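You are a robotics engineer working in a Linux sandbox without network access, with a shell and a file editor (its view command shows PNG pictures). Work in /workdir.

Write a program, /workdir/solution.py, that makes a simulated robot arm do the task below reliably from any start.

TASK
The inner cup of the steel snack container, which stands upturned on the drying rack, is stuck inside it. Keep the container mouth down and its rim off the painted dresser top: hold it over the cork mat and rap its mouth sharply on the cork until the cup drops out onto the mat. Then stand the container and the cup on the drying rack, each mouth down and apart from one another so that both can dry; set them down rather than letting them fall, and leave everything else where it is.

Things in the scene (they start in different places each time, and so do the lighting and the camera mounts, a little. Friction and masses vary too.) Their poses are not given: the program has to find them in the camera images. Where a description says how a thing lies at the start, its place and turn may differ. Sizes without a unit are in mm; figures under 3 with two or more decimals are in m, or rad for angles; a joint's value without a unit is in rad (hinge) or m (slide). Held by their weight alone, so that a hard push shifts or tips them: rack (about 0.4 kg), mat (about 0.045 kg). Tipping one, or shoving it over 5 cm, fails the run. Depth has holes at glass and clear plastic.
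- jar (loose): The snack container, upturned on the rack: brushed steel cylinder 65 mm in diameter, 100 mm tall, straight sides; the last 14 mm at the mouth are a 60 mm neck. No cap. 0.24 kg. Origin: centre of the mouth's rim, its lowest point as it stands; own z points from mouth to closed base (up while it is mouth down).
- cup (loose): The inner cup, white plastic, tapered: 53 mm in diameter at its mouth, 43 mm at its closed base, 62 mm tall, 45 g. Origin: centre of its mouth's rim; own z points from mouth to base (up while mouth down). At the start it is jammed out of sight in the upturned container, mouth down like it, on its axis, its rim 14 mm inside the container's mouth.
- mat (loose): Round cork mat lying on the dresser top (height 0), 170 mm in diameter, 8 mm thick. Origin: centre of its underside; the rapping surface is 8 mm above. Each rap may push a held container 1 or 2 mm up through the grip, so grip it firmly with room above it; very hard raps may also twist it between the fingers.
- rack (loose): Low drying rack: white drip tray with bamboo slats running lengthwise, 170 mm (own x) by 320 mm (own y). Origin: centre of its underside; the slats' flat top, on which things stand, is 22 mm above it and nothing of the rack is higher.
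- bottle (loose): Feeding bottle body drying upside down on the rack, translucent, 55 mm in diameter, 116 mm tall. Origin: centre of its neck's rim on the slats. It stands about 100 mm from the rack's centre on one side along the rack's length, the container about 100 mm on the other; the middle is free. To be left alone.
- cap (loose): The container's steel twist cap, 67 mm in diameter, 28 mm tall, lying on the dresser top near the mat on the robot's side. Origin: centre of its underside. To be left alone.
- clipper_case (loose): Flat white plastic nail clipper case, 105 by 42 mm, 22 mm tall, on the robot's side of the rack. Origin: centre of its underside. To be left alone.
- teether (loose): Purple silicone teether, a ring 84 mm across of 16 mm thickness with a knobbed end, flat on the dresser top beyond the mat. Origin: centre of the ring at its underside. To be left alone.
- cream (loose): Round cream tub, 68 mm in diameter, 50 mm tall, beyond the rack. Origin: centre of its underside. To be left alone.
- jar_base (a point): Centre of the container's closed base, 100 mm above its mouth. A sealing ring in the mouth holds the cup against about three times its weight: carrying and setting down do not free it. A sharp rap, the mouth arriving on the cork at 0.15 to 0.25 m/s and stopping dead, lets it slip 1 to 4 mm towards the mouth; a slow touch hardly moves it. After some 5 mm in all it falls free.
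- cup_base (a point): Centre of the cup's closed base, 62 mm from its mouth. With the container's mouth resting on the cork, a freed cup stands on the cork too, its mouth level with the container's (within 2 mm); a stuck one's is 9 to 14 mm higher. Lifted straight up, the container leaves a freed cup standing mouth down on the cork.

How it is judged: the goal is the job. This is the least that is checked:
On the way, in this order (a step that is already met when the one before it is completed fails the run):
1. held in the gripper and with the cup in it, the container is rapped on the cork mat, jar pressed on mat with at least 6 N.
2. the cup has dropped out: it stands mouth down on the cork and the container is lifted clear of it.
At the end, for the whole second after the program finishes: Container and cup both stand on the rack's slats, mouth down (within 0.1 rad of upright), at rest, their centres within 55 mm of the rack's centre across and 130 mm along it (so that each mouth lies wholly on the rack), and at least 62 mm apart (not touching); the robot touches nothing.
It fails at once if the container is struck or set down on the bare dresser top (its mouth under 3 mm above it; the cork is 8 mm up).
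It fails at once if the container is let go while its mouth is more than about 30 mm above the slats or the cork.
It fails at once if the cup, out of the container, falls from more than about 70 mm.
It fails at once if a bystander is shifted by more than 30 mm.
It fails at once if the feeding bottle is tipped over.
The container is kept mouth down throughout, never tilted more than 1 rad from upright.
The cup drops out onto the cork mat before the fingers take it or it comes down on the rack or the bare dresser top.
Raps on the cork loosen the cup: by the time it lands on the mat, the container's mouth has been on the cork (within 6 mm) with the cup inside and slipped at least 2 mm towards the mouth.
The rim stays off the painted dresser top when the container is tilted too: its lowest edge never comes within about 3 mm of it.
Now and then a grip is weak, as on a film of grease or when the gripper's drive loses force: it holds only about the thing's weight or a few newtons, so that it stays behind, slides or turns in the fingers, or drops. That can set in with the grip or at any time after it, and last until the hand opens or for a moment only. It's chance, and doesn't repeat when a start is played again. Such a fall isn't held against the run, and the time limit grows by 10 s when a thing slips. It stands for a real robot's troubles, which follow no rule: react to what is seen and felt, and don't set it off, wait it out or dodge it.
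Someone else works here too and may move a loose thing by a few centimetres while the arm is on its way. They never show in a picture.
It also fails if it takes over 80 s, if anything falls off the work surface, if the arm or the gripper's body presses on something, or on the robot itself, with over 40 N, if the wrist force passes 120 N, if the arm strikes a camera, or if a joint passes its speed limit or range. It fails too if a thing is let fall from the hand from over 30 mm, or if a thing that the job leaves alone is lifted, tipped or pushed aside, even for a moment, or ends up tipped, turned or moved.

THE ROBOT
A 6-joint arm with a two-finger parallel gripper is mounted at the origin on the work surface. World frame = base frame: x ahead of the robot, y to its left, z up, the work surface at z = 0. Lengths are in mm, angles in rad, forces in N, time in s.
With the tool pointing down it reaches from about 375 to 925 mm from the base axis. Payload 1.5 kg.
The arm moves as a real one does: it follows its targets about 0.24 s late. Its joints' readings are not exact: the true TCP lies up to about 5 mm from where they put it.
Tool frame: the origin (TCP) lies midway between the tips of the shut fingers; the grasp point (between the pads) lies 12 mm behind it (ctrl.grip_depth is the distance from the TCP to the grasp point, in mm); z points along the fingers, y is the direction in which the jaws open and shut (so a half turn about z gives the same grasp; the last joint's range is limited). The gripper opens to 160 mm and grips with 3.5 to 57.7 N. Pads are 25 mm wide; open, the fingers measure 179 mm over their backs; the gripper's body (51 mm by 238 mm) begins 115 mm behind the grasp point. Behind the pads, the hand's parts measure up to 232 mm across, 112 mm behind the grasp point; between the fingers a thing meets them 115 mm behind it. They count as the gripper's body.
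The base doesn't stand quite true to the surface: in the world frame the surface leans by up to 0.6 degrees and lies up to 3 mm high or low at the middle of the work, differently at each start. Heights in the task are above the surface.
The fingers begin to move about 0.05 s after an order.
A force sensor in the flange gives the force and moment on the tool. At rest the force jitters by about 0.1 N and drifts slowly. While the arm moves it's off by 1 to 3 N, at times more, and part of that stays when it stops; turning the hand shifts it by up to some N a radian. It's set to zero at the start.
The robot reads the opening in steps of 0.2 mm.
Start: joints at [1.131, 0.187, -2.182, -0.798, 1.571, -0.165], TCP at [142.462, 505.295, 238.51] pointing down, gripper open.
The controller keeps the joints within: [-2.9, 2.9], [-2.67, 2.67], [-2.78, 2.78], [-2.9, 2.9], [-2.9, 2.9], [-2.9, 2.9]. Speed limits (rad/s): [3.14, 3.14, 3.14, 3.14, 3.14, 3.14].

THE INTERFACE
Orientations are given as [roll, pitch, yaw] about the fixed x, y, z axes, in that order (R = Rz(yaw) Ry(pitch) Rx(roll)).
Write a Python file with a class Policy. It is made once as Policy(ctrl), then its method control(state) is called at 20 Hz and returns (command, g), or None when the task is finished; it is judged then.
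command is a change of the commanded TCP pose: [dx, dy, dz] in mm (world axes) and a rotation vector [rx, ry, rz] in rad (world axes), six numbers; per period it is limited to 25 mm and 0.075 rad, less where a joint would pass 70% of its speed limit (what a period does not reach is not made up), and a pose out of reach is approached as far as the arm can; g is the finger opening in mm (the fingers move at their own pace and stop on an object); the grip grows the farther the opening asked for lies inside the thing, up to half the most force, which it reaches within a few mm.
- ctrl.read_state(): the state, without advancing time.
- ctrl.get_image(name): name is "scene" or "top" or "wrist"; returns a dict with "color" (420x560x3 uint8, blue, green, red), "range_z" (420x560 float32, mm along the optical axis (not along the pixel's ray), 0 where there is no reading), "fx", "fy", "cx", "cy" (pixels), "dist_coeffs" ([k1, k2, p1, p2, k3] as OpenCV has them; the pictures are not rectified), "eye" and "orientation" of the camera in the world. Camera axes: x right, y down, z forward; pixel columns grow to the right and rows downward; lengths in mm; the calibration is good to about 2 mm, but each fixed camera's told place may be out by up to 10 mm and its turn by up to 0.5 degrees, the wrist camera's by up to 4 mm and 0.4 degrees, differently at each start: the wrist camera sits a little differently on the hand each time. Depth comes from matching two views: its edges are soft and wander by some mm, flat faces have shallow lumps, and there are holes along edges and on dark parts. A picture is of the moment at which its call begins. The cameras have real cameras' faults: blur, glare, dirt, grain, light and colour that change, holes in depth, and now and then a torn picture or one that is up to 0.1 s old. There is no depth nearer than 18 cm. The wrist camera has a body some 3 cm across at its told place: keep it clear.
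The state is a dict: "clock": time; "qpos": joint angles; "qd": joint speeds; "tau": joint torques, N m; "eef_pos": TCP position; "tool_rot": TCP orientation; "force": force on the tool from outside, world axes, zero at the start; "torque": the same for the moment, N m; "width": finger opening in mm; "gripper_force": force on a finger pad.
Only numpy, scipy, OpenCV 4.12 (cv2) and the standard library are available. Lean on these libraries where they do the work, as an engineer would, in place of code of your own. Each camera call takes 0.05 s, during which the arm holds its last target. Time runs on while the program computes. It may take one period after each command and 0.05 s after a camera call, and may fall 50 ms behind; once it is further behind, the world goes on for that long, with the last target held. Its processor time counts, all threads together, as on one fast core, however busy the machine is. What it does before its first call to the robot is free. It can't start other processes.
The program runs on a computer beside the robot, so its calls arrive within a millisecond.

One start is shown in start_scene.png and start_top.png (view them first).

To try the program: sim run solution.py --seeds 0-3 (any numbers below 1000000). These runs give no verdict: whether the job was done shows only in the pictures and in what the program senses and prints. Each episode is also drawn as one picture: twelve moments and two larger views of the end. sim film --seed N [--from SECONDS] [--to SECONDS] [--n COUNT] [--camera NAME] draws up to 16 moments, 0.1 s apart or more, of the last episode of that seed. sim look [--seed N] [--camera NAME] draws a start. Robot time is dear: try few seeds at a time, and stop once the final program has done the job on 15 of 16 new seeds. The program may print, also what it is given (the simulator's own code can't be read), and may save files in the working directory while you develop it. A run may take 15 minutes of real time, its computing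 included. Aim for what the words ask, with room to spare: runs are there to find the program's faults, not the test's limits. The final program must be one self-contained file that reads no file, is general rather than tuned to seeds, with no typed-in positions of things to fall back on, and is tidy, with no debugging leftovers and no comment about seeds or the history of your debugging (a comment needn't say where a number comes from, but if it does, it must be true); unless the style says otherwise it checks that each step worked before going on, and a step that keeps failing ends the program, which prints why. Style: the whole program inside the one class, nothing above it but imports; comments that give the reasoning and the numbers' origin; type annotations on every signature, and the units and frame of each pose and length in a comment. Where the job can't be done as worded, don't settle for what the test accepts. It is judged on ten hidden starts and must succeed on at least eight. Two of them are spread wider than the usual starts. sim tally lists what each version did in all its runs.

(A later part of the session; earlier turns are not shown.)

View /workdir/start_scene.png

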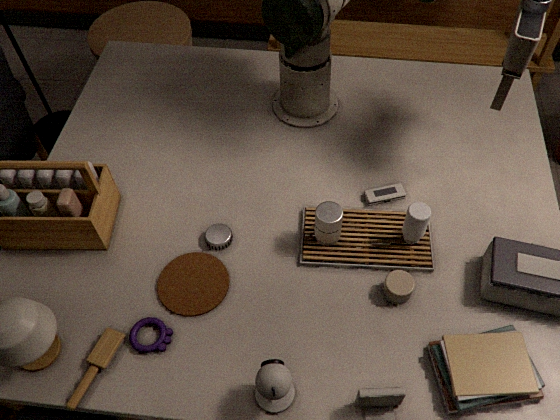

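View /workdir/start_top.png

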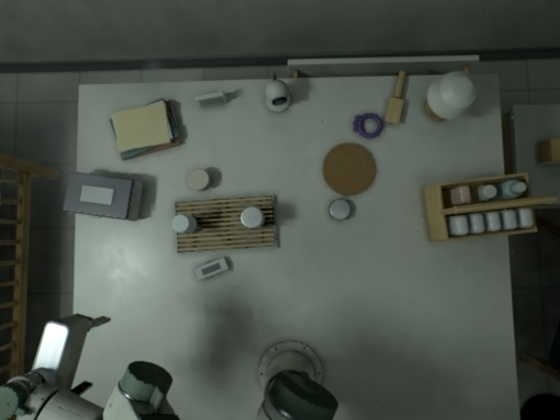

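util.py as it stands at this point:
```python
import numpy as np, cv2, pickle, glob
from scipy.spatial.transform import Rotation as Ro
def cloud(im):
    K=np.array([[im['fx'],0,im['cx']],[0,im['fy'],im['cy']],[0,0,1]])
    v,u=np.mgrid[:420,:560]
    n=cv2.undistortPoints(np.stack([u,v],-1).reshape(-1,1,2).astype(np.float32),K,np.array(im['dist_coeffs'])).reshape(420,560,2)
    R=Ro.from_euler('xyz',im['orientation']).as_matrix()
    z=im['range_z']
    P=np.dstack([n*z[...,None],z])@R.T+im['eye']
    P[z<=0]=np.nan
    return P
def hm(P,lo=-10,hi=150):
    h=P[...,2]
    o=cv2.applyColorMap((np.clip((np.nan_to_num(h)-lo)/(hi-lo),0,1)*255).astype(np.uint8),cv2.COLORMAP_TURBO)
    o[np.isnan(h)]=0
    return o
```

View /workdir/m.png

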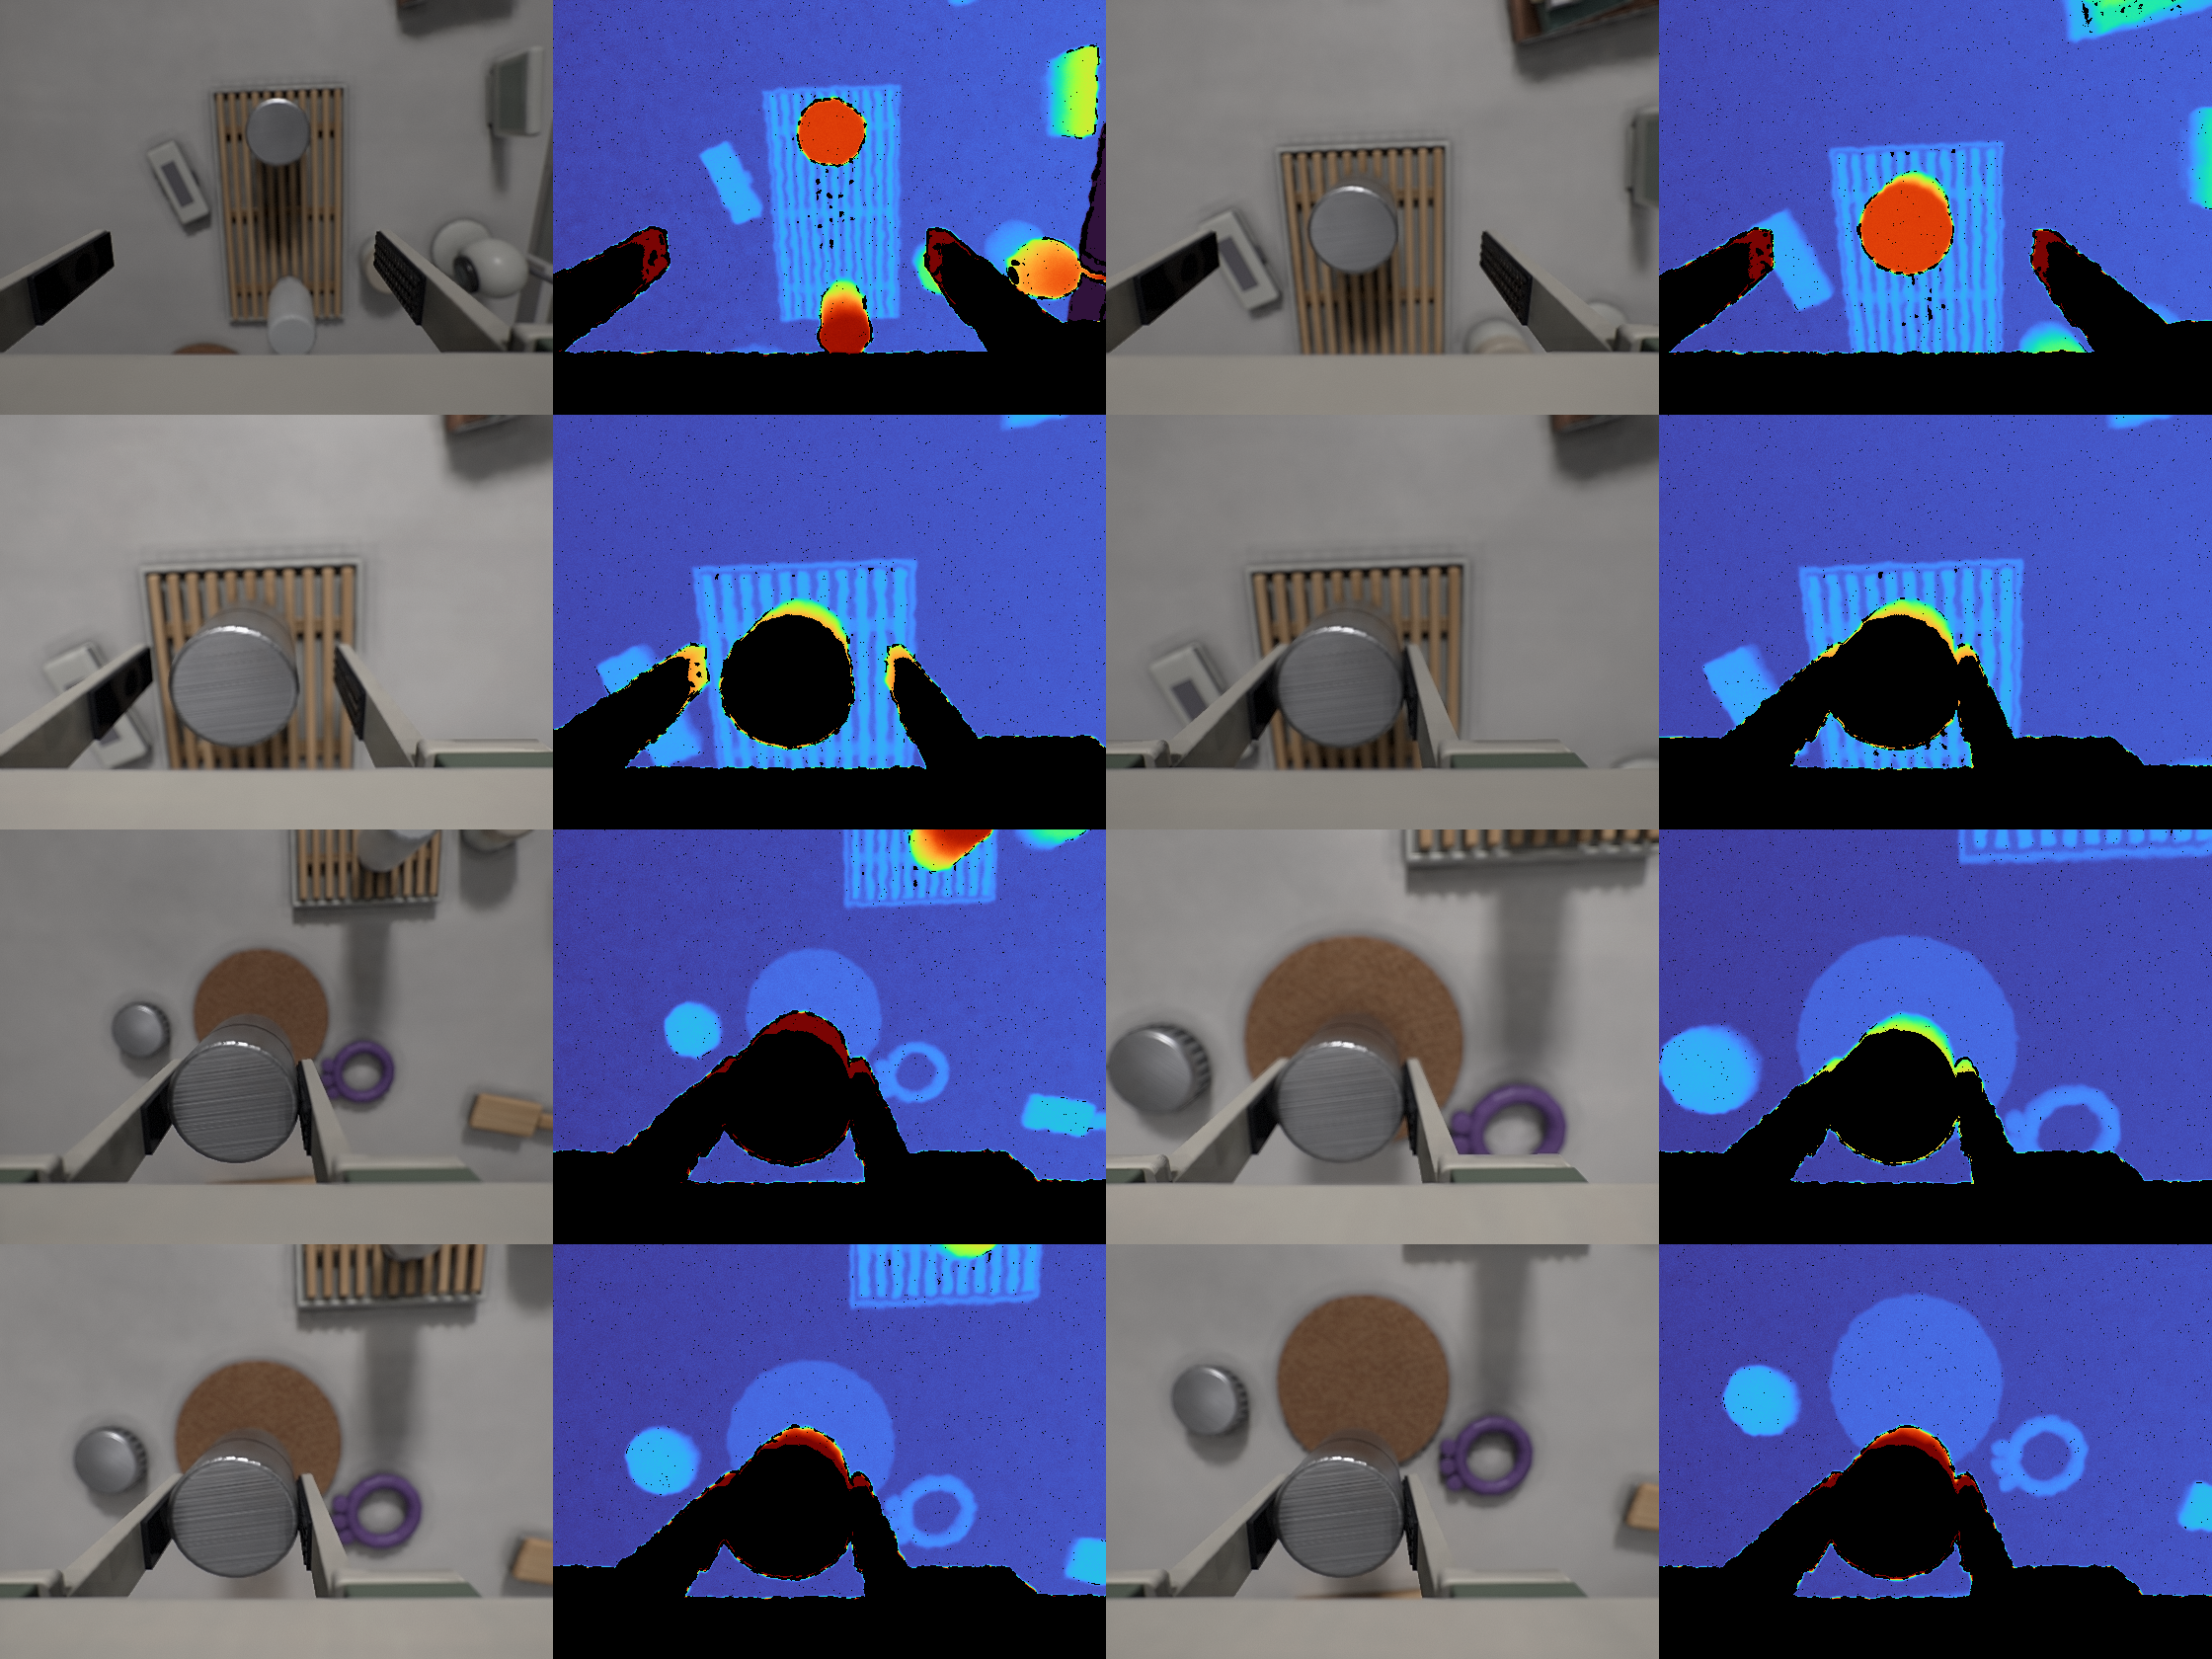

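```bash
cd /workdir; cat > idn.py <<'E'
from util import *
np.set_printoptions(precision=2,suppress=True,linewidth=200)
log,ims=pickle.load(open('data/p1.pkl','rb'))
t=np.array([l['clock'] for l in log]);c=np.array([l['cmd'][2] for l in log]);z=np.array([l['eef_pos'][2] for l in log]);f=np.array([l['force'][2] for l in log])
T=np.arange(0.4,t[-1],.05); i=np.searchsorted(t,T+1e-3)-1
C=c[i];Z=z[i];ok=(abs(t[i]-T)<1e-3)&(Z>61)
dC=np.r_[0,np.diff(C)];N=18
A=np.array([np.roll(dC,k) for k in range(N)]).T; ok[:N]=False; ok&=T>5
w=np.linalg.lstsq(A[ok],(C-Z)[ok],rcond=None)[0]; S=1-w; print(S,np.std((A@w-(C-Z))[ok]))
from scipy.interpolate import CubicSpline
def sim(seq,h):
    seq=np.r_[seq,np.zeros(25)]; z=h+np.convolve(seq,np.r_[S,np.ones(60)])[:len(seq)]
    sp=CubicSpline(np.arange(len(z))*.05,z);tt=np.arange(0,(len(z)-1)*.05,.002);zz=sp(tt);k=np.argmax(zz<0)
    return 'v %.0f pen %.1f dur %.2f'%(sp(tt[k],1),-zz.min(),(zz<0).sum()*.002)
for v in (10,12,14,16):
  for over in (14,18,22,26):
    n=int(round((35+over)/v));h=n*v-over
    print(v,over,h,sim([-v]*n+[25,25,n*v-50],h),'| same speed back',sim([-v]*n+[v]*n,h))
E
python3 idn.py
```

```text
[-0.02  0.01 -0.    0.03  0.21  0.54  0.8   0.92  0.91  1.    1.06  0.94  0.9   1.01  1.04  0.94  1.06  0.88] 0.5643313766075457
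10 14 36 v -5 pen -0.2 dur 0.00 | same speed back v -132 pen 4.0 dur 0.11
10 18 32 v -139 pen 3.8 dur 0.09 | same speed back v -158 pen 8.0 dur 0.16
10 22 38 v -180 pen 8.4 dur 0.13 | same speed back v -189 pen 12.4 dur 0.20
10 26 34 v -183 pen 12.4 dur 0.16 | same speed back v -188 pen 16.4 dur 0.25
12 14 34 v -3 pen -1.9 dur 0.00 | same speed back v -87 pen 1.4 dur 0.07
12 18 30 v -123 pen 2.1 dur 0.06 | same speed back v -161 pen 5.4 dur 0.13
12 22 38 v -172 pen 5.9 dur 0.11 | same speed back v -191 pen 10.0 dur 0.17
12 26 34 v -200 pen 9.9 dur 0.14 | same speed back v -207 pen 14.0 dur 0.20
14 14 42 v -3 pen -3.7 dur 0.00 | same speed back v -4 pen -0.7 dur 0.00
14 18 38 v -48 pen 0.3 dur 0.02 | same speed back v -144 pen 3.3 dur 0.10
14 22 34 v -175 pen 4.3 dur 0.09 | same speed back v -202 pen 7.3 dur 0.14
14 26 30 v -225 pen 8.3 dur 0.12 | same speed back v -236 pen 11.3 dur 0.18
16 14 34 v -18 pen -4.0 dur 0.00 | same speed back v -16 pen -1.5 dur 0.00
16 18 30 v -18 pen -0.0 dur 0.00 | same speed back v -147 pen 2.5 dur 0.06
16 22 42 v -150 pen 2.6 dur 0.06 | same speed back v -190 pen 5.2 dur 0.11
16 26 38 v -224 pen 6.6 dur 0.11 | same speed back v -241 pen 9.2 dur 0.15
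```

```bash
cd /workdir; cat > solution.py <<'E'
from __future__ import annotations

from typing import Any, Callable, Generator, NamedTuple

import cv2
import numpy as np
from scipy import ndimage
from scipy.spatial import cKDTree
from scipy.spatial.transform import Rotation


class Policy:
    """Raps the stuck cup out of the container on the cork, then racks both.

    Units are mm, rad, N and s. Positions are in the world (base) frame unless
    a comment says "tool frame". A "height" is measured from the fitted dresser
    top, a "z" from the world origin. The tool always points straight down, so
    its pose is a TCP position and a yaw (the heading of the tool's x axis).

    The job is one generator: every value it yields is one period's command.
    """

    class Stop(Exception):
        """The job cannot go on; the message says why."""

    class Setback(Exception):
        """A step did not work; the thing is to be let go and taken afresh."""

    class Thing(NamedTuple):
        """An upright round thing to be handled. All lengths in mm."""

        name: str
        height: float   # mouth to base
        top: float      # diameter of the closed base, which faces up
        waist: float    # diameter where the pads bear
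        hold: float     # TCP above the mouth while it is gripped
        opening: float  # finger opening on the way down to it

    class View:
        """One picture, turned into points and heights above the dresser top."""

        def __init__(self, image: dict[str, Any], rays: np.ndarray) -> None:
            # rays: per pixel, camera frame, scaled to z = 1.
            self.image = image
            self.eye = np.asarray(image["eye"], np.float32)
            self.axes = Rotation.from_euler("xyz", image["orientation"]).as_matrix()
            # The median closes the single-pixel holes that pepper the depth.
            self.depth = cv2.medianBlur(image["range_z"], 3)
            self.rays = cv2.transform(rays, self.axes)  # world axes
            self.points = self.rays * self.depth[..., None] + self.eye
            self.points[self.depth <= 0] = np.nan
            self.plane = self._fit_plane()
            self.height = self.points[..., 2] - self.level(self.points)

        def _fit_plane(self) -> np.ndarray:
            """The dresser top as z = a x + b y + c; returns (a, b, c in mm).

            Fitted in every picture, which cancels that camera's height and
            tilt errors as well as the lean of the surface.
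            """
            points = self.points[::5, ::5].reshape(-1, 3)
            points = points[np.abs(points[:, 2]) < 45].astype(float)
            if len(points) < 300:
                raise Policy.Setback("a picture shows too little of the dresser top")
            design = np.c_[points[:, :2], np.ones(len(points))]
            # Everything else lies above the surface, so start from low down.
            plane = np.array([0.0, 0.0, np.percentile(points[:, 2], 30)])
            for band in (12, 8, 5, 4, 3, 3):
                near = np.abs(points[:, 2] - design @ plane) < band
                plane = np.linalg.lstsq(design[near], points[near, 2], rcond=None)[0]
            return plane

        def level(self, xy: np.ndarray) -> np.ndarray:
            """World z of the dresser top under world positions xy (mm)."""
            return self.plane[0] * xy[..., 0] + self.plane[1] * xy[..., 1] + self.plane[2]

        def sample(self, layer: np.ndarray, xy: np.ndarray, height: float) -> np.ndarray:
            """A picture-sized layer's values at a 2-D array of world positions
            xy (mm) at the given height (mm); 0 outside the picture."""
            image = self.image
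            local = (np.dstack([xy, self.level(xy) + height]) - self.eye) @ self.axes
            unit = local[..., :2] / local[..., 2:]
            # The radial terms suffice: the tangential ones are under a pixel.
            # The cap keeps the polynomial from folding back outside the picture.
            k1, k2, _, _, k3 = image["dist_coeffs"]
            r2 = np.minimum((unit ** 2).sum(-1, keepdims=True), 1.2)
            unit = unit * (1 + k1 * r2 + k2 * r2 ** 2 + k3 * r2 ** 3)
            pixels = unit * (image["fx"], image["fy"]) + (image["cx"], image["cy"])
            return cv2.remap(layer.astype(np.float32), pixels.astype(np.float32), None,
                             cv2.INTER_LINEAR)

        def find_flat(self, size: tuple[float, ...], height: float, near: np.ndarray,
                      span: float, yaws: np.ndarray) -> tuple[float, np.ndarray, float]:
            """Best fit of a brown disc (size: diameter) or rectangle (size:
            length, width) lying at the given height, within span of near (world
            xy) and at one of the yaws. Lengths in mm, yaws in rad.

            Returns (correlation, world xy of the centre, yaw of the length).
            """
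            cell, border = 4.0, 24.0
            # Cork and bamboo are far redder than the paint; log(red / blue) shows
            # that whatever the brightness, and correlation ignores a colour cast.
            colour = cv2.GaussianBlur(self.image["color"], (0, 0), 1.5).astype(np.float32) + 4
            warmth = np.log(colour[..., 2] / colour[..., 0])
            # Tall things and the hand (too near for depth) hide the outline.
            holes = cv2.morphologyEx((self.depth <= 0).astype(np.uint8), cv2.MORPH_OPEN,
                                     np.ones((9, 9), np.uint8))
            hidden = cv2.dilate(holes | (self.height > height + 14), np.ones((5, 5), np.uint8))
            half = int((np.linalg.norm(size) / 2 + border) / cell) + 1
            steps = int(span / cell)
            xy = near + cell * Policy._lattice(half + steps)
            seen = (self.sample(1 - hidden, xy, height) > 0.99).astype(np.float32)
            warmth = self.sample(warmth, xy, height)
            warmth = (warmth - np.median(warmth)) * seen

            def total(layer: np.ndarray, mask: np.ndarray) -> np.ndarray:
                return cv2.matchTemplate(layer, mask.astype(np.float32), cv2.TM_CCORR)

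            best = (0.0, near, 0.0)
            for yaw in yaws:
                local = cell * Policy._lattice(half) @ Policy._axes(yaw)
                if len(size) == 1:
                    outside = np.linalg.norm(local, axis=-1) - size[0] / 2
                else:
                    outside = (np.abs(local) - np.array(size) / 2).max(-1)
                inner, whole = outside < 0, outside < border
                # Correlation with "1 inside, 0 on the border", over seen cells only.
                n_in, n = total(seen, inner), np.maximum(total(seen, whole), 1)
                mean = total(warmth, whole) / n
                spread = total(warmth ** 2, whole) - n * mean ** 2
                score = (total(warmth, inner) - n_in * mean) / np.sqrt(
                    np.maximum(spread * n_in * (1 - n_in / n), 1.0))
                score[(n_in < 0.3 * inner.sum()) | (n - n_in < 0.3 * (whole ^ inner).sum())] = 0
                peak = np.unravel_index(np.argmax(score), score.shape)
                if score[peak] > best[0]:
                    best = (float(score[peak]), near + cell * (np.array(peak) - steps), float(yaw))
            return best

        def find_upright(self, thing: Policy.Thing,
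                         near: np.ndarray) -> tuple[np.ndarray, float] | None:
            """The thing standing mouth down nearest to near (world xy, mm), known
            by its base: a level, filled disc of the right size and height.

            Returns (world xyz of the base's centre in mm, tilt in rad) or None.
            """
            found = []
            for support in (0.0, Policy.MAT_TOP, Policy.RACK_TOP):
                band = (np.abs(self.height - support - thing.height) < 6).astype(np.uint8)
                band = cv2.morphologyEx(band, cv2.MORPH_OPEN, np.ones((3, 3), np.uint8))
                count, labels, stats, _ = cv2.connectedComponentsWithStats(band)
                for label in range(1, count):
                    if stats[label, cv2.CC_STAT_AREA] < 300:
                        continue
                    blob = labels == label
                    points = self.points[blob]
                    hull = cv2.convexHull(np.ascontiguousarray(points[:, :2]))
                    moments = cv2.moments(hull)
                    area = max(moments["m00"], 1.0)
                    centre = np.array([moments["m10"], moments["m01"]]) / area
                    # A pixel covers depth^3 / (f^2 * drop from the eye) of a level face.
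                    filled = (self.depth[blob] ** 3 / (self.eye[2] - points[:, 2])).sum() / (
                        self.image["fx"] * self.image["fy"])
                    core = points[np.linalg.norm(points[:, :2] - centre, axis=1) < 0.35 * thing.top]
                    if (abs(2 * np.sqrt(area / np.pi) - thing.top) > 7
                            or 2 * cv2.minEnclosingCircle(hull)[1] > thing.top + 14
                            or filled < 0.6 * area or len(core) < 50):
                        continue
                    fit = np.linalg.lstsq(np.c_[core[:, :2] - centre, np.ones(len(core))],
                                          core[:, 2], rcond=None)[0]
                    tilt = float(np.linalg.norm(fit[:2] - self.plane[:2]))
                    if tilt < 0.25:
                        found.append((np.r_[centre, fit[2]], tilt))
            return min(found, key=lambda f: np.linalg.norm(f[0][:2] - near), default=None)

    Steps = Generator[np.ndarray, None, Any]  # yields one 6-vector command a period

    # Sizes from the task (mm).
    MAT_SIZE, MAT_TOP = (170.0,), 8.0
    RACK_SIZE, RACK_TOP = (320.0, 170.0), 22.0
    SLATS_SIZE = (304.0, 156.0)  # the bamboo part, as measured in wrist pictures
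    BOTTLE_TOP, BOTTLE_RADIUS, BOTTLE_ALONG = 138.0, 27.5, 100.0
    # The container is held just above its middle, on the straight wall, with
    # room to ride up. The tapered cup bears on the pads' tips, near its middle.
    # Both openings leave some 45 mm a side in case the thing is moved late.
    JAR = Thing("container", 100.0, 65.0, 65.0, 48.0, 155.0)
    CUP = Thing("cup", 62.0, 43.0, 48.5, 28.0, 130.0)

    PERIOD = 0.05        # s
    REACH = (385.0, 900.0)  # mm from the base axis, inside the stated 375 to 925
    TRAVEL = 175.0       # mm, height of the empty TCP: clears the bottle by 37
    OVERVIEW = 260.0     # mm, TCP height from which the wrist sees the whole rack
    CARRY = 55.0         # mm, height of a carried mouth: over the rack, yet a short fall
    PEEK = 60.0          # mm, step back that brings what is under the container into view
    SLIDE_LIMIT = 8.0    # mm of sliding in the fingers that calls for a new grip
    ATTEMPTS = 4

    # The arm's lag rounds off the bottom of a stroke, so the target has to run
    # well past the cork for the mouth to arrive at speed. By the measured step
    # response, these figures give an arrival at about 0.21 m/s.
    RAP_STEP = 13.0      # mm a period, down and up again
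    RAP_PERIODS = 4
    RAP_OVERRUN = 25.0   # mm of the stroke's target below the contact height
    RAPS_PER_ROUND = 5   # 5 mm of slip is needed, and a rap gives at least 1 mm
    RAP_ROUNDS = 4

    MAP_CELL = 5.0       # mm; the obstacle map covers the front of the workspace
    MAP_CORNER = np.array([280.0, -700.0])  # world xy (mm); starts beyond the parked arm
    MAP_SHAPE = (140, 280)

    def __init__(self, ctrl: Any) -> None:
        self.ctrl = ctrl
        self.state = ctrl.read_state()
        self.target = np.zeros(3)  # commanded TCP position, world mm
        self.attitude = Rotation.identity()  # commanded tool orientation, world
        self._adopt_reading()
        self.opening = float(self.state["width"])  # commanded finger opening, mm
        self.rays: dict[str, np.ndarray] = {}  # per camera
        self.view: Policy.View | None = None  # the latest picture
        self.map = np.zeros(self.MAP_SHAPE, np.float32)  # height of what stands in each cell, mm
        self.mat = np.zeros(2)     # centre, world xy mm
        self.rack = np.zeros(2)    # centre, world xy mm
        self.rack_yaw = 0.0        # heading of its length, from the container's end to the bottle's
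        self.place: dict[str, np.ndarray] = {}  # last known world xy (mm) of container and cup
        self.held: Policy.Thing | None = None
        self.seat = 0.0            # _top_distance() when the fingers had just closed, mm
        self.jar_slipped = False
        self.job = self._job()

    def control(self, state: dict[str, Any]) -> tuple[np.ndarray, float] | None:
        self.state = state
        try:
            return next(self.job), self.opening
        except StopIteration:
            print("Done: container and cup stand mouth down on the rack.")
        except (self.Stop, self.Setback) as reason:
            print(f"Stopped: {reason}.")
        return None

    # ------------------------------------------------------------------ the job

    def _job(self) -> Steps:
        yield from self._retry("finding the rack and the mat", self._survey)
        yield from self._retry("finding the container", self._find_jar)
        yield from self._retry("emptying and racking the container", self._handle_jar)
        yield from self._retry("racking the cup", lambda: self._transfer(self.CUP))
        yield from self._retry("the final check", self._check_result)

    def _retry(self, what: str, step: Callable[[], Steps]) -> Steps:
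        """Runs a step until it works, letting go and rising after each setback."""
        for _ in range(self.ATTEMPTS):
            try:
                return (yield from step())
            except self.Setback as reason:
                print(f"{self.state['clock']:.1f} s, {what}: {reason}.")
                yield from self._back_off()
        raise self.Stop(f"{what} failed {self.ATTEMPTS} times")

    def _survey(self) -> Steps:
        """Finds rack and mat to about 15 mm with the better of the fixed cameras."""
        yield from self._wait(1)
        middle = np.array([np.mean(self.REACH), 0.0])
        racks, mats = [], []
        for camera in ("scene", "top"):
            view = self._look(camera)
            racks.append(view.find_flat(self.SLATS_SIZE, self.RACK_TOP, middle, 440.0,
                                        np.arange(0.0, np.pi, 0.16)))
            mats.append(view.find_flat(self.MAT_SIZE, self.MAT_TOP, middle, 500.0, np.zeros(1)))
        rack_score, self.rack, self.rack_yaw = max(racks, key=lambda fit: fit[0])
        mat_score, self.mat, _ = max(mats, key=lambda fit: fit[0])
        if min(rack_score, mat_score) < 0.6:
            raise self.Setback("no clear view of both")

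    def _find_jar(self) -> Steps:
        """Looks over the whole rack and notes which end the container is at."""
        yield from self._overlook(self.rack)
        self._refind_rack()
        found = self.view.find_upright(self.JAR, self.rack)
        if found is None or not self._on_rack(found[0][:2], 0.0):
            raise self.Setback("it is not seen on the rack")
        self.place[self.JAR.name] = found[0][:2]
        if self._in_rack_frame(found[0][:2])[0] > 0:
            self.rack_yaw += np.pi

    def _handle_jar(self) -> Steps:
        """Takes the container from wherever it stands and does what is left to do."""
        yield from self._grasp(self.JAR)
        if self.CUP.name in self.place:
            # It may have come down over the cup again.
            covers_cup = np.linalg.norm(self.place[self.CUP.name] - self.target[:2]) < 40
            yield from (self._uncover_cup() if covers_cup else self._lift(self.CARRY))
        elif self._on_mat(self.target[:2]):
            yield from self._rap_until_free()
        else:
            # A fall is a rap too, and may have freed the cup in the wrong place.
            yield from (self._uncover_cup() if self.jar_slipped else self._lift(self.CARRY))
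            if self.CUP.name in self.place:
                print("The cup came out when the container slipped, not on the cork.")
            else:
                yield from self._carry_to(self._rap_spot)
                yield from self._rap_until_free()
        yield from self._stand_on_rack()

    def _transfer(self, thing: Thing) -> Steps:
        yield from self._grasp(thing)
        yield from self._lift(self.CARRY)
        yield from self._stand_on_rack()

    def _check_result(self) -> Steps:
        """Looks at both things on the rack, and moves one that stands badly."""
        yield from self._overlook(self.rack)
        self._refind_rack()
        for thing, other in ((self.JAR, self.CUP), (self.CUP, self.JAR)):
            found = self.view.find_upright(thing, self.place[thing.name])
            if found is None:
                raise self.Setback(f"the {thing.name} is not seen standing mouth down")
            self.place[thing.name], tilt = found[0][:2], found[1]
            apart = np.linalg.norm(self.place[thing.name] - self.place[other.name])
            # The task's limits (30 mm from the edge, 62 mm apart) with some to spare.
            if not self._on_rack(self.place[thing.name], 38.0) or apart < 70 or tilt > 0.1:
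                yield from self._transfer(thing)
                raise self.Setback(f"the {thing.name} had to be set down again")

    # ------------------------------------------------------------------ rapping

    def _rap_spot(self, arrived: bool) -> np.ndarray:
        """World xy (mm) to rap at: the middle of the mat."""
        if arrived:
            score, centre, _ = self.view.find_flat(self.MAT_SIZE, self.MAT_TOP, self.mat, 90.0,
                                                   np.zeros(1))
            if score < 0.6:
                raise self.Stop("the cork mat is not under the container")
            self.mat = centre
        return self.mat

    def _rap_until_free(self) -> Steps:
        for _ in range(self.RAP_ROUNDS):
            spot = self.target[:2].copy()
            contact = yield from self._lower(self.MAT_TOP)
            for _ in range(self.RAPS_PER_ROUND):
                contact = yield from self._rap(contact)
            yield from self._uncover_cup()
            if self.CUP.name in self.place:
                return
            yield from self._move(np.r_[spot, self.target[2]], 200.0)
        raise self.Stop(f"the cup is still stuck after {self.RAP_ROUNDS * self.RAPS_PER_ROUND} raps")

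    def _rap(self, contact: float) -> Steps:
        """One stroke. contact is the TCP's world z (mm) with the mouth on the cork;
        returns its new value, as the container may ride up in the fingers."""
        top = contact - self.RAP_OVERRUN + self.RAP_STEP * self.RAP_PERIODS
        yield from self._move(np.r_[self.target[:2], top], 200.0)
        yield from self._settle(3.0)
        # A container that hangs lower than thought would be driven into the cork.
        yield from self._check_seat(self.MAT_TOP)
        lowest = top
        for dz in [-self.RAP_STEP] * self.RAP_PERIODS + [self.RAP_STEP] * self.RAP_PERIODS + [0] * 5:
            yield from self._step(self.target + (0, 0, dz))
            lowest = min(lowest, self.state["eef_pos"][2])
        if contact - lowest > 6.0:  # a sound grip gives way by 1 or 2 mm
            yield from self._put_back(self.MAT_TOP, lowest - contact)
        return lowest

    def _uncover_cup(self) -> Steps:
        """Lifts the container straight off a cup that may be standing under it,
        steps back, and notes the cup's place if it is there."""
        spot = self.target[:2].copy()
        yield from self._lift(self._support(spot) + self.CUP.height + 20.0)
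        yield from self._move(self.target - np.r_[self.PEEK * self._axes(self._yaw())[:, 0], 0], 200.0)
        yield from self._settle()
        for _ in range(2):
            found = self._look("wrist").find_upright(self.CUP, spot)
            if found is not None:
                self.place[self.CUP.name] = found[0][:2]
                return
        if self._nearest_obstacle(spot, self._support(spot) + 30.0) < 20:
            raise self.Stop("the cup is out, but does not stand mouth down")

    # ----------------------------------------------------------------- handling

    def _grasp(self, thing: Thing) -> Steps:
        """Finds the thing near its last known place and closes the fingers on it."""
        self.opening = thing.opening
        xy = self.place[thing.name]
        yaw = self._choose_yaw(thing, xy, thing.opening)
        if np.linalg.norm(xy - self.target[:2]) > 40:
            yield from self._travel(xy, self.TRAVEL, yaw)
        # Follow it until it is seen from just above, right under the hand.
        for _ in range(5):
            yield from self._settle()
            found = (self._look("wrist").find_upright(thing, xy)
                     or self._look("wrist").find_upright(thing, xy))
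            if found is None:
                yield from self._overlook(xy)
                found = self.view.find_upright(thing, xy)
            if found is None:
                raise self.Setback(f"the {thing.name} is not seen standing mouth down")
            top = found[0]
            xy = self.place[thing.name] = top[:2]
            above = top + (0, 0, 18.0)
            if np.linalg.norm(above - self.target) < 4:
                break
            yaw = self._choose_yaw(thing, xy, thing.opening)
            if np.linalg.norm(xy - self.target[:2]) > 25:
                yield from self._travel(xy, self.TRAVEL, yaw)
            yield from self._move(above, 300.0, yaw)
        else:
            raise self.Setback(f"the {thing.name} does not stay in one place")

        yield from self._move(top - (0, 0, thing.height - thing.hold), 180.0)
        yield from self._settle()
        if not (self._still_there(thing, top) or self._still_there(thing, top)):
            raise self.Setback(f"the {thing.name} is no longer between the fingers")
        # 20 mm inside the thing gives the full grip, and shows at once if it is gone.
        self.opening = thing.waist - 20.0
        yield from self._await_fingers()
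        if abs(self.state["width"] - thing.waist) > 5:
            raise self.Setback(f"the fingers closed to {self.state['width']:.0f} mm")
        self.held = thing
        self.seat = float(np.median([self._top_distance() for _ in range(3)]))

    def _lift(self, height: float) -> Steps:
        """Raises the held thing's mouth straight up to the height (mm), or to 25 mm
        over what it stood on if that is more, and checks that it came along."""
        support = self._support(self.target[:2])
        z = self.view.level(self.target) + max(height, support + 25.0) + self.held.hold
        yield from self._move(np.r_[self.target[:2], z], 160.0)
        yield from self._settle(3.0)
        yield from self._check_seat(support)

    def _carry_to(self, goal: Callable[[bool], np.ndarray]) -> Steps:
        """Carries the held thing to goal(False), world xy in mm. goal(True) gives
        the place anew from a fresh picture, in case its support has been moved."""
        xy = goal(False)
        for _ in range(4):
            path, height = self._route(xy)
            z = self.view.level(path) + height + self.held.hold
            if z[0] > self.target[2] + 10:
                yield from self._move(np.r_[path[0], z[0]], 200.0)
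            # Come down to the carrying height only once clear of the start.
            run = np.linalg.norm(path - path[0], axis=1)
            z += (self.target[2] - z[0]) * np.clip(1 - run / 60.0, 0, 1)
            yaw = self._choose_yaw(self.held, xy, self.held.waist + 30.0)
            yield from self._follow(np.c_[path, z], 300.0, yaw)
            yield from self._settle()
            self._look("wrist")
            xy = goal(True)
            if np.linalg.norm(xy - self.target[:2]) < 12:
                return
        raise self.Stop("the place to go to keeps moving")

    def _rack_spot(self, arrived: bool) -> np.ndarray:
        """World xy (mm) on the rack for the held thing: the container's own end, or
        the middle for the cup, unless something stands too near to it."""
        if arrived:
            self._refind_rack()
        wanted = np.array([-100.0 if self.held is self.JAR else 0.0, 0.0])  # rack frame
        local = 5.0 * self._lattice(21).reshape(-1, 2)
        local = local[np.abs(local[:, 1]) <= 35]
        spots = self.rack + local @ self._axes(self.rack_yaw).T
        room = self._nearest_obstacle(spots, self.RACK_TOP + 20.0)
        best = np.argmin(np.linalg.norm(local - wanted, axis=1) + 4 * np.maximum(62 - room, 0))
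        if room[best] < 45:
            raise self.Stop(f"there is no room on the rack for the {self.held.name}")
        return spots[best]

    def _stand_on_rack(self) -> Steps:
        yield from self._carry_to(self._rack_spot)
        yield from self._lower(self.RACK_TOP)
        yield from self._back_off()

    def _lower(self, support: float, slide: float | None = None) -> Steps:
        """Lowers the held thing until it is felt to stand on a support of the given
        height (mm). slide is how far it hangs lower than it was gripped (mm); it is
        measured if not given. Returns the TCP's world z (mm) at contact."""
        slide = self._slide() if slide is None else slide
        expected = float(self.view.level(self.target)) + support + self.held.hold + slide
        if self.target[2] > expected + 10:
            yield from self._move(np.r_[self.target[:2], expected + 8], 150.0)
            yield from self._settle(3.0)
        # The sensor's offset changes with motion, so compare with recent readings.
        # The arm gives about 7 N/mm: at 14 mm/s the lag adds little to the touch.
        forces = [self.state["force"][2]]
        while self.state["eef_pos"][2] > expected - 7:
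            yield from self._step(self.target - (0, 0, 0.7))
            if self.state["force"][2] - np.median(forces[-8:]) > 3.0:
                break
            if self.target[2] < self.state["eef_pos"][2] - 7:  # blocked: more than the lag
                break
            forces.append(self.state["force"][2])
        # With nothing felt, the grip is too weak to press: the thing is down, as
        # the hand has gone farther than the heights can be out.
        contact = float(self.state["eef_pos"][2])
        yield from self._step(np.r_[self.target[:2], contact])
        return contact

    def _check_seat(self, support: float) -> Steps:
        """Puts the held thing back on the support (height, mm) if it has slid out."""
        slide = self._slide()
        if slide > self.SLIDE_LIMIT:
            yield from self._put_back(support, slide)

    def _put_back(self, support: float, slide: float) -> Steps:
        """Stands a slipping thing on the support below it (height in mm), so that it
        can be gripped anew. slide as for _lower."""
        name = self.held.name
        self.jar_slipped |= self.held is self.JAR
        yield from self._lower(support, slide)
        raise self.Setback(f"the {name} slid {slide:.0f} mm in the fingers")

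    def _back_off(self) -> Steps:
        """Lets go of a thing that is standing, and rises clear of it."""
        thing, self.held = self.held, None
        if thing is not None:
            self.place[thing.name] = self.state["eef_pos"][:2].copy()
            yield from self._wait(4)  # the lag: let the touch ease off first
        self.opening = max(self.opening, self.state["width"] + 30.0)
        self.opening = min(self.opening, 160.0)
        yield from self._await_fingers()
        if self.view is not None:
            z = self.view.level(self.target) + self.TRAVEL
            yield from self._move(np.r_[self.target[:2], max(z, self.target[2])], 300.0)

    # --------------------------------------------------------------- perception

    def _shoot(self, camera: str) -> dict[str, Any]:
        """Takes a picture; the first time, also works out the camera's pixel rays."""
        image = self.ctrl.get_image(camera)
        if camera not in self.rays:
            rows, columns = image["range_z"].shape
            pixels = np.dstack(np.meshgrid(np.arange(columns), np.arange(rows))).astype(np.float32)
            matrix = np.array([[image["fx"], 0, image["cx"]], [0, image["fy"], image["cy"]], [0, 0, 1]])
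            unit = cv2.undistortPoints(pixels.reshape(-1, 1, 2), matrix, np.asarray(image["dist_coeffs"]))
            self.rays[camera] = np.dstack([unit.reshape(rows, columns, 2),
                                           np.ones((rows, columns), np.float32)])
        return image

    def _look(self, camera: str) -> View:
        """Takes a picture with the arm at rest and enters it in the obstacle map."""
        view = self.view = self.View(self._shoot(camera), self.rays[camera])
        # Depth edges are smeared between near and far, so leave their rims out.
        valid = cv2.erode((view.depth > 0).astype(np.uint8), np.ones((3, 3), np.uint8)) > 0
        points, heights = view.points[valid], view.height[valid]
        # The fingers and what they hold are no obstacles (tool frame, z up).
        offset = points - self.state["eef_pos"]
        x, y = np.abs(offset[:, :2] @ self._axes(self._yaw())).T
        own = (x < 30) & (np.abs(y - self.state["width"] / 2) < 30) & (offset[:, 2] > -12)
        if self.held is not None:
            own |= np.hypot(x, y) < 45
        cells = np.floor((points[:, :2] - self.MAP_CORNER) / self.MAP_CELL).astype(int)
        keep = ~own & (cells >= 0).all(1) & (cells < self.MAP_SHAPE).all(1)
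        fresh = np.full(self.MAP_SHAPE, -np.inf, np.float32)
        np.maximum.at(fresh, tuple(cells[keep].T), heights[keep].astype(np.float32))
        self.map = np.where(np.isfinite(fresh), fresh, self.map)
        return view

    def _overlook(self, xy: np.ndarray) -> Steps:
        """Takes a wrist picture from high above world xy (mm)."""
        yield from self._travel(xy, self.OVERVIEW, self._yaw())
        yield from self._settle()
        self._look("wrist")

    def _refind_rack(self) -> None:
        """Updates the rack's pose from the latest picture, if that shows it well."""
        score, centre, yaw = self.view.find_flat(self.SLATS_SIZE, self.RACK_TOP, self.rack, 60.0,
                                                 self.rack_yaw + 0.04 * np.arange(-5, 6))
        if score > 0.6:
            self.rack, self.rack_yaw = centre, yaw

    def _still_there(self, thing: Thing, top: np.ndarray) -> bool:
        """Whether the thing's base is still at top (world mm), with the fingers round
        it. It is too near for depth, so the test is that nothing shows through."""
        view = self.View(self._shoot("wrist"), self.rays["wrist"])
        height = top[2] - view.level(top)
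        turn = np.linspace(0, 2 * np.pi, 36, endpoint=False)
        ring = top[:2] + (thing.top / 2 - 6) * np.dstack([np.cos(turn), np.sin(turn)])
        return (view.sample(view.height < height - 20, ring, height) > 0.5).mean() < 0.1

    def _top_distance(self) -> float:
        """How far the held thing's base lies beyond the wrist camera along the tool
        axis (mm). It is too near for depth, but the edge of it that faces away from
        the camera stands out against the scene, and that edge's bearing tells."""
        image = self._shoot("wrist")
        state = self.ctrl.read_state()
        tool = Rotation.from_euler("xyz", state["tool_rot"]).as_matrix()
        eye = (image["eye"] - state["eef_pos"]) @ tool  # tool frame, as all below
        axes = tool.T @ Rotation.from_euler("xyz", image["orientation"]).as_matrix()
        rays = cv2.transform(self.rays["wrist"], axes)
        slope = rays[..., :2] / rays[..., 2:]
        depth = image["range_z"]
        beyond = (depth > 0) & (eye[2] + depth * rays[..., 2] > self.held.hold - 10)
        # Each ray's distance at the plane of that edge; keep those that cross it
        # midway between the fingers. Rays passing behind the edge see the scene.
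        distance = (eye[0] + self.held.top / 2) / np.maximum(-slope[..., 0], 1e-3)
        strip = (np.abs(eye[1] + slope[..., 1] * distance) < 5) & (distance < -eye[2] + 15)
        if (strip & beyond).sum() < 20:
            # It has ridden up so far that the hand hides the edge.
            return float(-eye[2] - (self.held.height - self.held.hold) - 15)
        return float(np.percentile(distance[strip & beyond], 98))

    def _slide(self) -> float:
        """How far the held thing has slid towards the fingertips (mm)."""
        slide = self._top_distance() - self.seat
        if abs(slide) > 4:  # one picture may be torn or stale
            slide = float(np.median([slide] + [self._top_distance() - self.seat for _ in range(2)]))
        return slide

    def _in_rack_frame(self, xy: np.ndarray) -> np.ndarray:
        """World xy to (along, across) from the rack's centre; mm."""
        return (xy - self.rack) @ self._axes(self.rack_yaw)

    def _on_rack(self, xy: np.ndarray, margin: float) -> bool:
        """Whether world xy lies at least margin inside the rack's edge; mm."""
        return bool((np.abs(self._in_rack_frame(xy)) < np.array(self.RACK_SIZE) / 2 - margin).all())

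    def _on_mat(self, xy: np.ndarray) -> bool:
        """Whether the container's 30 mm radius at world xy (mm) is well on the cork."""
        return bool(np.linalg.norm(xy - self.mat) < self.MAT_SIZE[0] / 2 - 38)

    def _support(self, xy: np.ndarray) -> float:
        """Height (mm) of what a thing standing at world xy (mm) stands on."""
        if self._on_rack(xy, 0.0):
            return self.RACK_TOP
        return self.MAT_TOP if np.linalg.norm(xy - self.mat) < self.MAT_SIZE[0] / 2 else 0.0

    # ----------------------------------------------------------------- planning

    def _nearest_obstacle(self, xy: np.ndarray, height: float,
                          ignore: np.ndarray | None = None) -> np.ndarray:
        """Distance from each world xy to the nearest thing taller than height,
        leaving out the thing that stands at ignore (world xy). All in mm."""
        tall = self.map > height
        tall &= ndimage.convolve(tall.astype(int), np.ones((3, 3), int)) > 2  # no lone specks
        points = self.MAP_CORNER + self.MAP_CELL * (np.argwhere(tall) + 0.5)
        if ignore is not None:
            points = points[np.linalg.norm(points - ignore, axis=1) > 45]
        distance = cKDTree(points).query(xy)[0] if len(points) else np.full(xy.shape[:-1], np.inf)
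        if height < self.BOTTLE_TOP:
            # The translucent bottle may leave no depth: always allow for it.
            bottle = self.rack + self.BOTTLE_ALONG * self._axes(self.rack_yaw)[:, 0]
            distance = np.minimum(distance, np.linalg.norm(xy - bottle, axis=-1) - self.BOTTLE_RADIUS)
        return distance

    def _route(self, goal: np.ndarray) -> tuple[np.ndarray, float]:
        """A way for the held thing to goal (world xy, mm): the path (world xy, mm)
        and the mouth's height on it (mm). It goes low and round tall things, so that
        a slip is no great fall, and over them only if there is no way round."""
        start = self.target[:2]
        length = np.linalg.norm(goal - start)
        # Candidates: parabolas, with their control point anywhere round the midpoint.
        bends = (start + goal) / 2 + max(length, 60.0) / 10 * self._lattice(9).reshape(-1, 1, 2)
        u = np.linspace(0, 1, 41)[:, None]
        paths = (1 - u) ** 2 * start + 2 * u * (1 - u) * bends + u ** 2 * goal
        radii = np.linalg.norm(paths, axis=-1)
        inner = min(self.REACH[0], radii[0, 0], radii[0, -1]) - 1
        paths = paths[(radii.min(1) > inner) & (radii.max(1) < self.REACH[1])]
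        steps = np.linalg.norm(np.diff(paths, axis=1), axis=-1)
        for height in (self.CARRY, self.CARRY + 40.0, self.BOTTLE_TOP + 30.0):
            room = self._nearest_obstacle(paths, height - 18.0)
            # 45 mm covers the thing and the fingers; the rest is for errors in the
            # map. Ends that are tighter than that may not be made tighter still.
            needed = min(65.0, room[0, 0] - 3, room[0, -1] - 3)
            cost = (steps * (1 + (np.maximum(110 - room[:, 1:], 0) / 25) ** 2)).sum(1)
            cost[room.min(1) < max(needed, 36.0)] = np.inf
            if np.isfinite(cost.min()):
                return paths[np.argmin(cost)], height
        raise self.Stop(f"there is no free way for the {self.held.name}")

    def _choose_yaw(self, thing: Thing, xy: np.ndarray, opening: float) -> float:
        """The tool yaw (rad) nearest the present one that leaves the hand room to
        hold the thing standing at world xy (mm), with the fingers at opening (mm)."""
        now = self._yaw()
        # The last joint's angle is the first one's less the yaw; its limit is 2.9.
        yaws = now + 0.1 * np.arange(-31, 32)
        here = np.arctan2(self.target[1], self.target[0])
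        last_joint = self.state["qpos"][5] + np.arctan2(xy[1], xy[0]) - here - (yaws - now)
        yaws = yaws[np.abs(last_joint) < 2.5]
        tcp = self._support(xy) + thing.hold
        # Parts as (points in the tool frame, height of their underside, room wanted); mm.
        parts = [([(0, side * (opening / 2 + 5)) for side in (-1, 1)], tcp - 12, 55),
                 ([(0, y) for y in (-100, -50, 50, 100)], tcp + 100, 60)]
        if thing is self.JAR:
            parts.append(([(-self.PEEK, 0)], tcp, 70))
        cost = 10 * np.abs(yaws - now)
        for local, height, wanted in parts:
            points = xy + np.array([np.array(local) @ self._axes(yaw).T for yaw in yaws])
            cost += np.maximum(wanted - self._nearest_obstacle(points, height, xy).min(1), 0)
        return float(yaws[np.argmin(cost)])

    @staticmethod
    def _axes(yaw: float) -> np.ndarray:
        """2x2 matrix whose columns are the x and y axes turned by yaw (rad)."""
        return np.array([[np.cos(yaw), -np.sin(yaw)], [np.sin(yaw), np.cos(yaw)]])

    @staticmethod
    def _lattice(half: int) -> np.ndarray:
        """The integer pairs from -half to half, as a square array of 2-vectors."""
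        return np.moveaxis(np.mgrid[-half:half + 1, -half:half + 1], 0, -1).astype(float)

    # ------------------------------------------------------------------- motion

    def _yaw(self) -> float:
        """The commanded tool yaw (rad, world)."""
        return float(self.attitude.as_euler("xyz")[2])

    def _adopt_reading(self) -> None:
        """Takes the measured pose for the commanded one, which cannot be read back."""
        self.target = np.array(self.state["eef_pos"], float)
        self.attitude = Rotation.from_euler("xyz", self.state["tool_rot"])

    def _step(self, target: np.ndarray, turn: np.ndarray | None = None) -> Steps:
        """One period: sends the TCP's target to target (world mm) and turns it by turn
        (world rotation vector, rad). Notices when a held thing has dropped out."""
        command = np.r_[target - self.target, np.zeros(3) if turn is None else turn]
        self.target = np.array(target, float)
        self.attitude = Rotation.from_rotvec(command[3:]) * self.attitude
        yield command
        if self.held is not None and self.state["width"] < self.held.top - 8:
            self.jar_slipped |= self.held is self.JAR
            raise self.Setback(f"the {self.held.name} slipped out of the fingers")

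    def _wait(self, periods: int) -> Steps:
        for _ in range(periods):
            yield from self._step(self.target)

    def _follow(self, path: np.ndarray, speed: float, yaw: float | None = None) -> Steps:
        """Runs the target along path (world mm) with a smooth start and stop, at up to
        speed (mm/s), turning the tool to point straight down at yaw (rad)."""
        down = Rotation.from_euler("xyz", (np.pi, 0, self._yaw() if yaw is None else yaw))
        turn = (down * self.attitude.inv()).as_rotvec()
        run = np.r_[0, np.cumsum(np.linalg.norm(np.diff(path, axis=0), axis=1))]
        if run[-1] < 0.5 and np.linalg.norm(turn) < 0.002:
            return
        # A cosine profile peaks at pi/2 times its mean speed. 1 rad/s of turning and
        # 1.2 m/s^2 keep within the period's limits and well below the cup's 3 g.
        duration = max(np.pi / 2 * max(run[-1] / speed, np.linalg.norm(turn) / 1.0),
                       np.pi * np.sqrt(run[-1] / 2400.0))
        share = (1 - np.cos(np.linspace(0, np.pi, int(duration / self.PERIOD) + 2))) / 2
        for done, part in zip(share[1:], np.diff(share)):
            point = np.array([np.interp(done * run[-1], run, axis) for axis in path.T])
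            yield from self._step(point, part * turn)

    def _move(self, goal: np.ndarray, speed: float, yaw: float | None = None) -> Steps:
        """A straight move to goal (world mm); speed and yaw as for _follow."""
        yield from self._follow(np.array([self.target, goal]), speed, yaw)

    def _travel(self, xy: np.ndarray, height: float, yaw: float) -> Steps:
        """Takes the empty hand over the things to world xy and height (mm), yaw (rad)."""
        safe = self.view.level(self.target) + self.TRAVEL
        if self.target[2] < safe - 10:
            yield from self._move(np.r_[self.target[:2], safe], 300.0)
        path = np.linspace(self.target, np.r_[xy, self.view.level(xy) + height], 21)
        # Swing round the base where the straight line would pass out of reach.
        radii = np.linalg.norm(path[:, :2], axis=1, keepdims=True)
        path[:, :2] *= np.maximum(min(self.REACH[0], radii[0, 0], radii[-1, 0]) / radii, 1)
        yield from self._follow(path, 450.0, yaw)

    def _settle(self, tolerance: float = 1.5) -> Steps:
        """Waits in free space until the TCP is within tolerance (mm) of its target."""
        for _ in range(16):
            if np.linalg.norm(self.state["eef_pos"] - self.target) < tolerance:
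                return
            yield from self._wait(1)
        # At rest elsewhere: a command was clipped, or the first reading was off. With
        # a thing in hand it may rest on something, so the record is left alone then.
        if self.held is None:
            self._adopt_reading()

    def _await_fingers(self) -> Steps:
        """Waits until the fingers have stopped."""
        yield from self._wait(3)
        for _ in range(30):
            width = self.state["width"]
            yield from self._wait(1)
            if abs(self.state["width"] - width) < 0.3:
                return
E
cat > dbgtail.py <<'E'

_Base = Policy
import pickle as _pk, time as _t, traceback as _tb, inspect as _in
class _Ctrl:
    def __init__(s,c,o): s.c=c; s.o=o; s.grip_depth=c.grip_depth
    def read_state(s): return s.c.read_state()
    def get_image(s,n):
        im=s.c.get_image(n); s.o.ims.append((s.o.state['clock'],n,im,s.o.state)); return im
def _wrap(cls,name,fmt):
    f=getattr(cls,name)
    if _in.isgeneratorfunction(f):
        def g(s,*a,**k):
            t=s.state['clock']; i=len(s.log); r=yield from f(s,*a,**k); fmt(s,t,i,a,r); return r
    else:
        def g(s,*a,**k):
            r=f(s,*a,**k); fmt(s,0,0,a,r); return r
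    setattr(cls,name,g)
np.set_printoptions(precision=1,suppress=True)
_L=[]
def _p(*a): _L.append(' '.join(str(x) for x in a))
def _rapinfo(s,t,i,a,r):
    L=s.log[i:]; z=np.array([l['eef_pos'][2] for l in L]); f=np.array([l['force'][2] for l in L])
    _p('%.1f rap contact %.1f->%.1f F %.0f vmax %.0f'%(t,a[0],r,f.max(),-np.diff(z).min()*20))
_wrap(_Base,'_rap',_rapinfo)
_wrap(_Base,'_lower',lambda s,t,i,a,r:_p('%.1f lower'%t,a,'err %.1f F %.1f'%(r-s.view.level(s.target)-a[0]-s.held.hold,s.state['force'][2]),s.target))
_wrap(_Base,'_grasp',lambda s,t,i,a,r:_p('%.1f-%.1f grasp'%(t,s.state['clock']),a[0].name,s.target,'w %.1f gf %.0f seat %.1f yaw %.2f'%(s.state['width'],s.state['gripper_force'],s.seat,s._yaw())))
_wrap(_Base,'_slide',lambda s,t,i,a,r:_p('  slide %.1f'%r) if abs(r)>2.5 else None)
_wrap(_Base,'_route',lambda s,t,i,a,r:_p('%.1f route'%s.state['clock'],r[0][[0,20,40]].ravel(),r[1],'room %.0f'%s._nearest_obstacle(r[0],r[1]-18).min()))
_wrap(_Base.View,'find_flat',lambda s,t,i,a,r:_p('  flat',a[0],'%.2f'%r[0],r[1],'%.2f'%r[2]))
_wrap(_Base.View,'find_upright',lambda s,t,i,a,r:_p('  up',a[0].name,r and (r[0],'h %.1f tilt %.3f'%(r[0][2]-s.level(r[0]),r[1]))))
class Policy(_Base):
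    def __init__(s,c):
        s.log=[]; s.ims=[]; super().__init__(_Ctrl(c,s))
    def control(s,st):
        try: r=super().control(st)
        except Exception: print(_tb.format_exc()); r=None
        s.log.append(dict(st,cmd=s.target.copy(),g=s.opening,held=s.held and s.held.name))
        if r is None or st['clock']>79:
            tag='%d_%d'%(s.rack[0],s.rack[1]); 
            _pk.dump((s.log,s.ims,s.map),open(f'/workdir/data/r_{tag}.pkl','wb'))
            open(f'/workdir/data/r_{tag}.txt','w').write('\n'.join(_L)+'\n')
            print('tag',tag,{k:s._in_rack_frame(v) for k,v in s.place.items()},'raps',sum(' rap ' in l for l in _L),'min gf %.0f'%min([l['gripper_force'] for l in s.log if l['held']] or [0]))
            return None
        return r
E
cat > go.sh <<'E'
cd /workdir; cat solution.py dbgtail.py > dbg.py; sim run dbg.py --seeds $1
E
bash go.sh 3; cat data/r_*.txt
```

```text
seed 3: ran (25.58 s, 0.53 s of it while the program computed)
  peaks (forces smoothed over 0.04 s; joint_speed as a share of its limit): {'wrist_N': 40.65, 'joint_speed': 0.31}
  printed:
    Stopped: there is no free way for the container.
    tag 598_84 {'container': array([-106.5,   -5.2]), 'cup': array([ 286.2, -121.8])} raps 5 min gf 29
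seed 3 drawn, picture: /workdir/pics/film_8_3.png
1 run
  flat (304.0, 156.0) 0.84 [602.5  88. ] 1.60
  flat (170.0,) 0.95 [ 490.5 -208. ] 0.00
  flat (304.0, 156.0) 0.87 [594.5  80. ] 1.60
  flat (170.0,) 0.92 [ 482.5 -212. ] 0.00
  flat (304.0, 156.0) 0.88 [598.5  84. ] 1.60
  up container (array([590.7, 187.7, 126.7]), 'h 121.5 tilt 0.005')
  up container (array([590.8, 189.2, 126.3]), 'h 121.3 tilt 0.003')
  up container (array([590.2, 190.3, 126.1]), 'h 121.4 tilt 0.002')
3.5-10.4 grasp container [590.2 190.3  74.1] w 65.3 gf 29 seat 150.3 yaw -0.40
11.1 route [ 590.2  190.3  540.3   -8.9  490.5 -208. ] 168.0 room 240
  flat (170.0,) 0.96 [ 482.5 -212. ] 0.00
14.6 lower (8.0,) err -1.5 F 8.3 [ 490.5 -208.    57.5]
17.4 rap contact 57.5->55.8 F 55 vmax 201
18.6 rap contact 55.8->53.9 F 54 vmax 207
  slide -4.3
19.4 rap contact 53.9->52.2 F 55 vmax 206
  slide -8.6
20.3 rap contact 52.2->50.5 F 55 vmax 208
  slide -17.9
21.2 rap contact 50.5->48.8 F 55 vmax 206
  slide -17.8
  up cup (array([ 485.2, -205.6,   71.8]), 'h 69.8 tilt 0.006')
```

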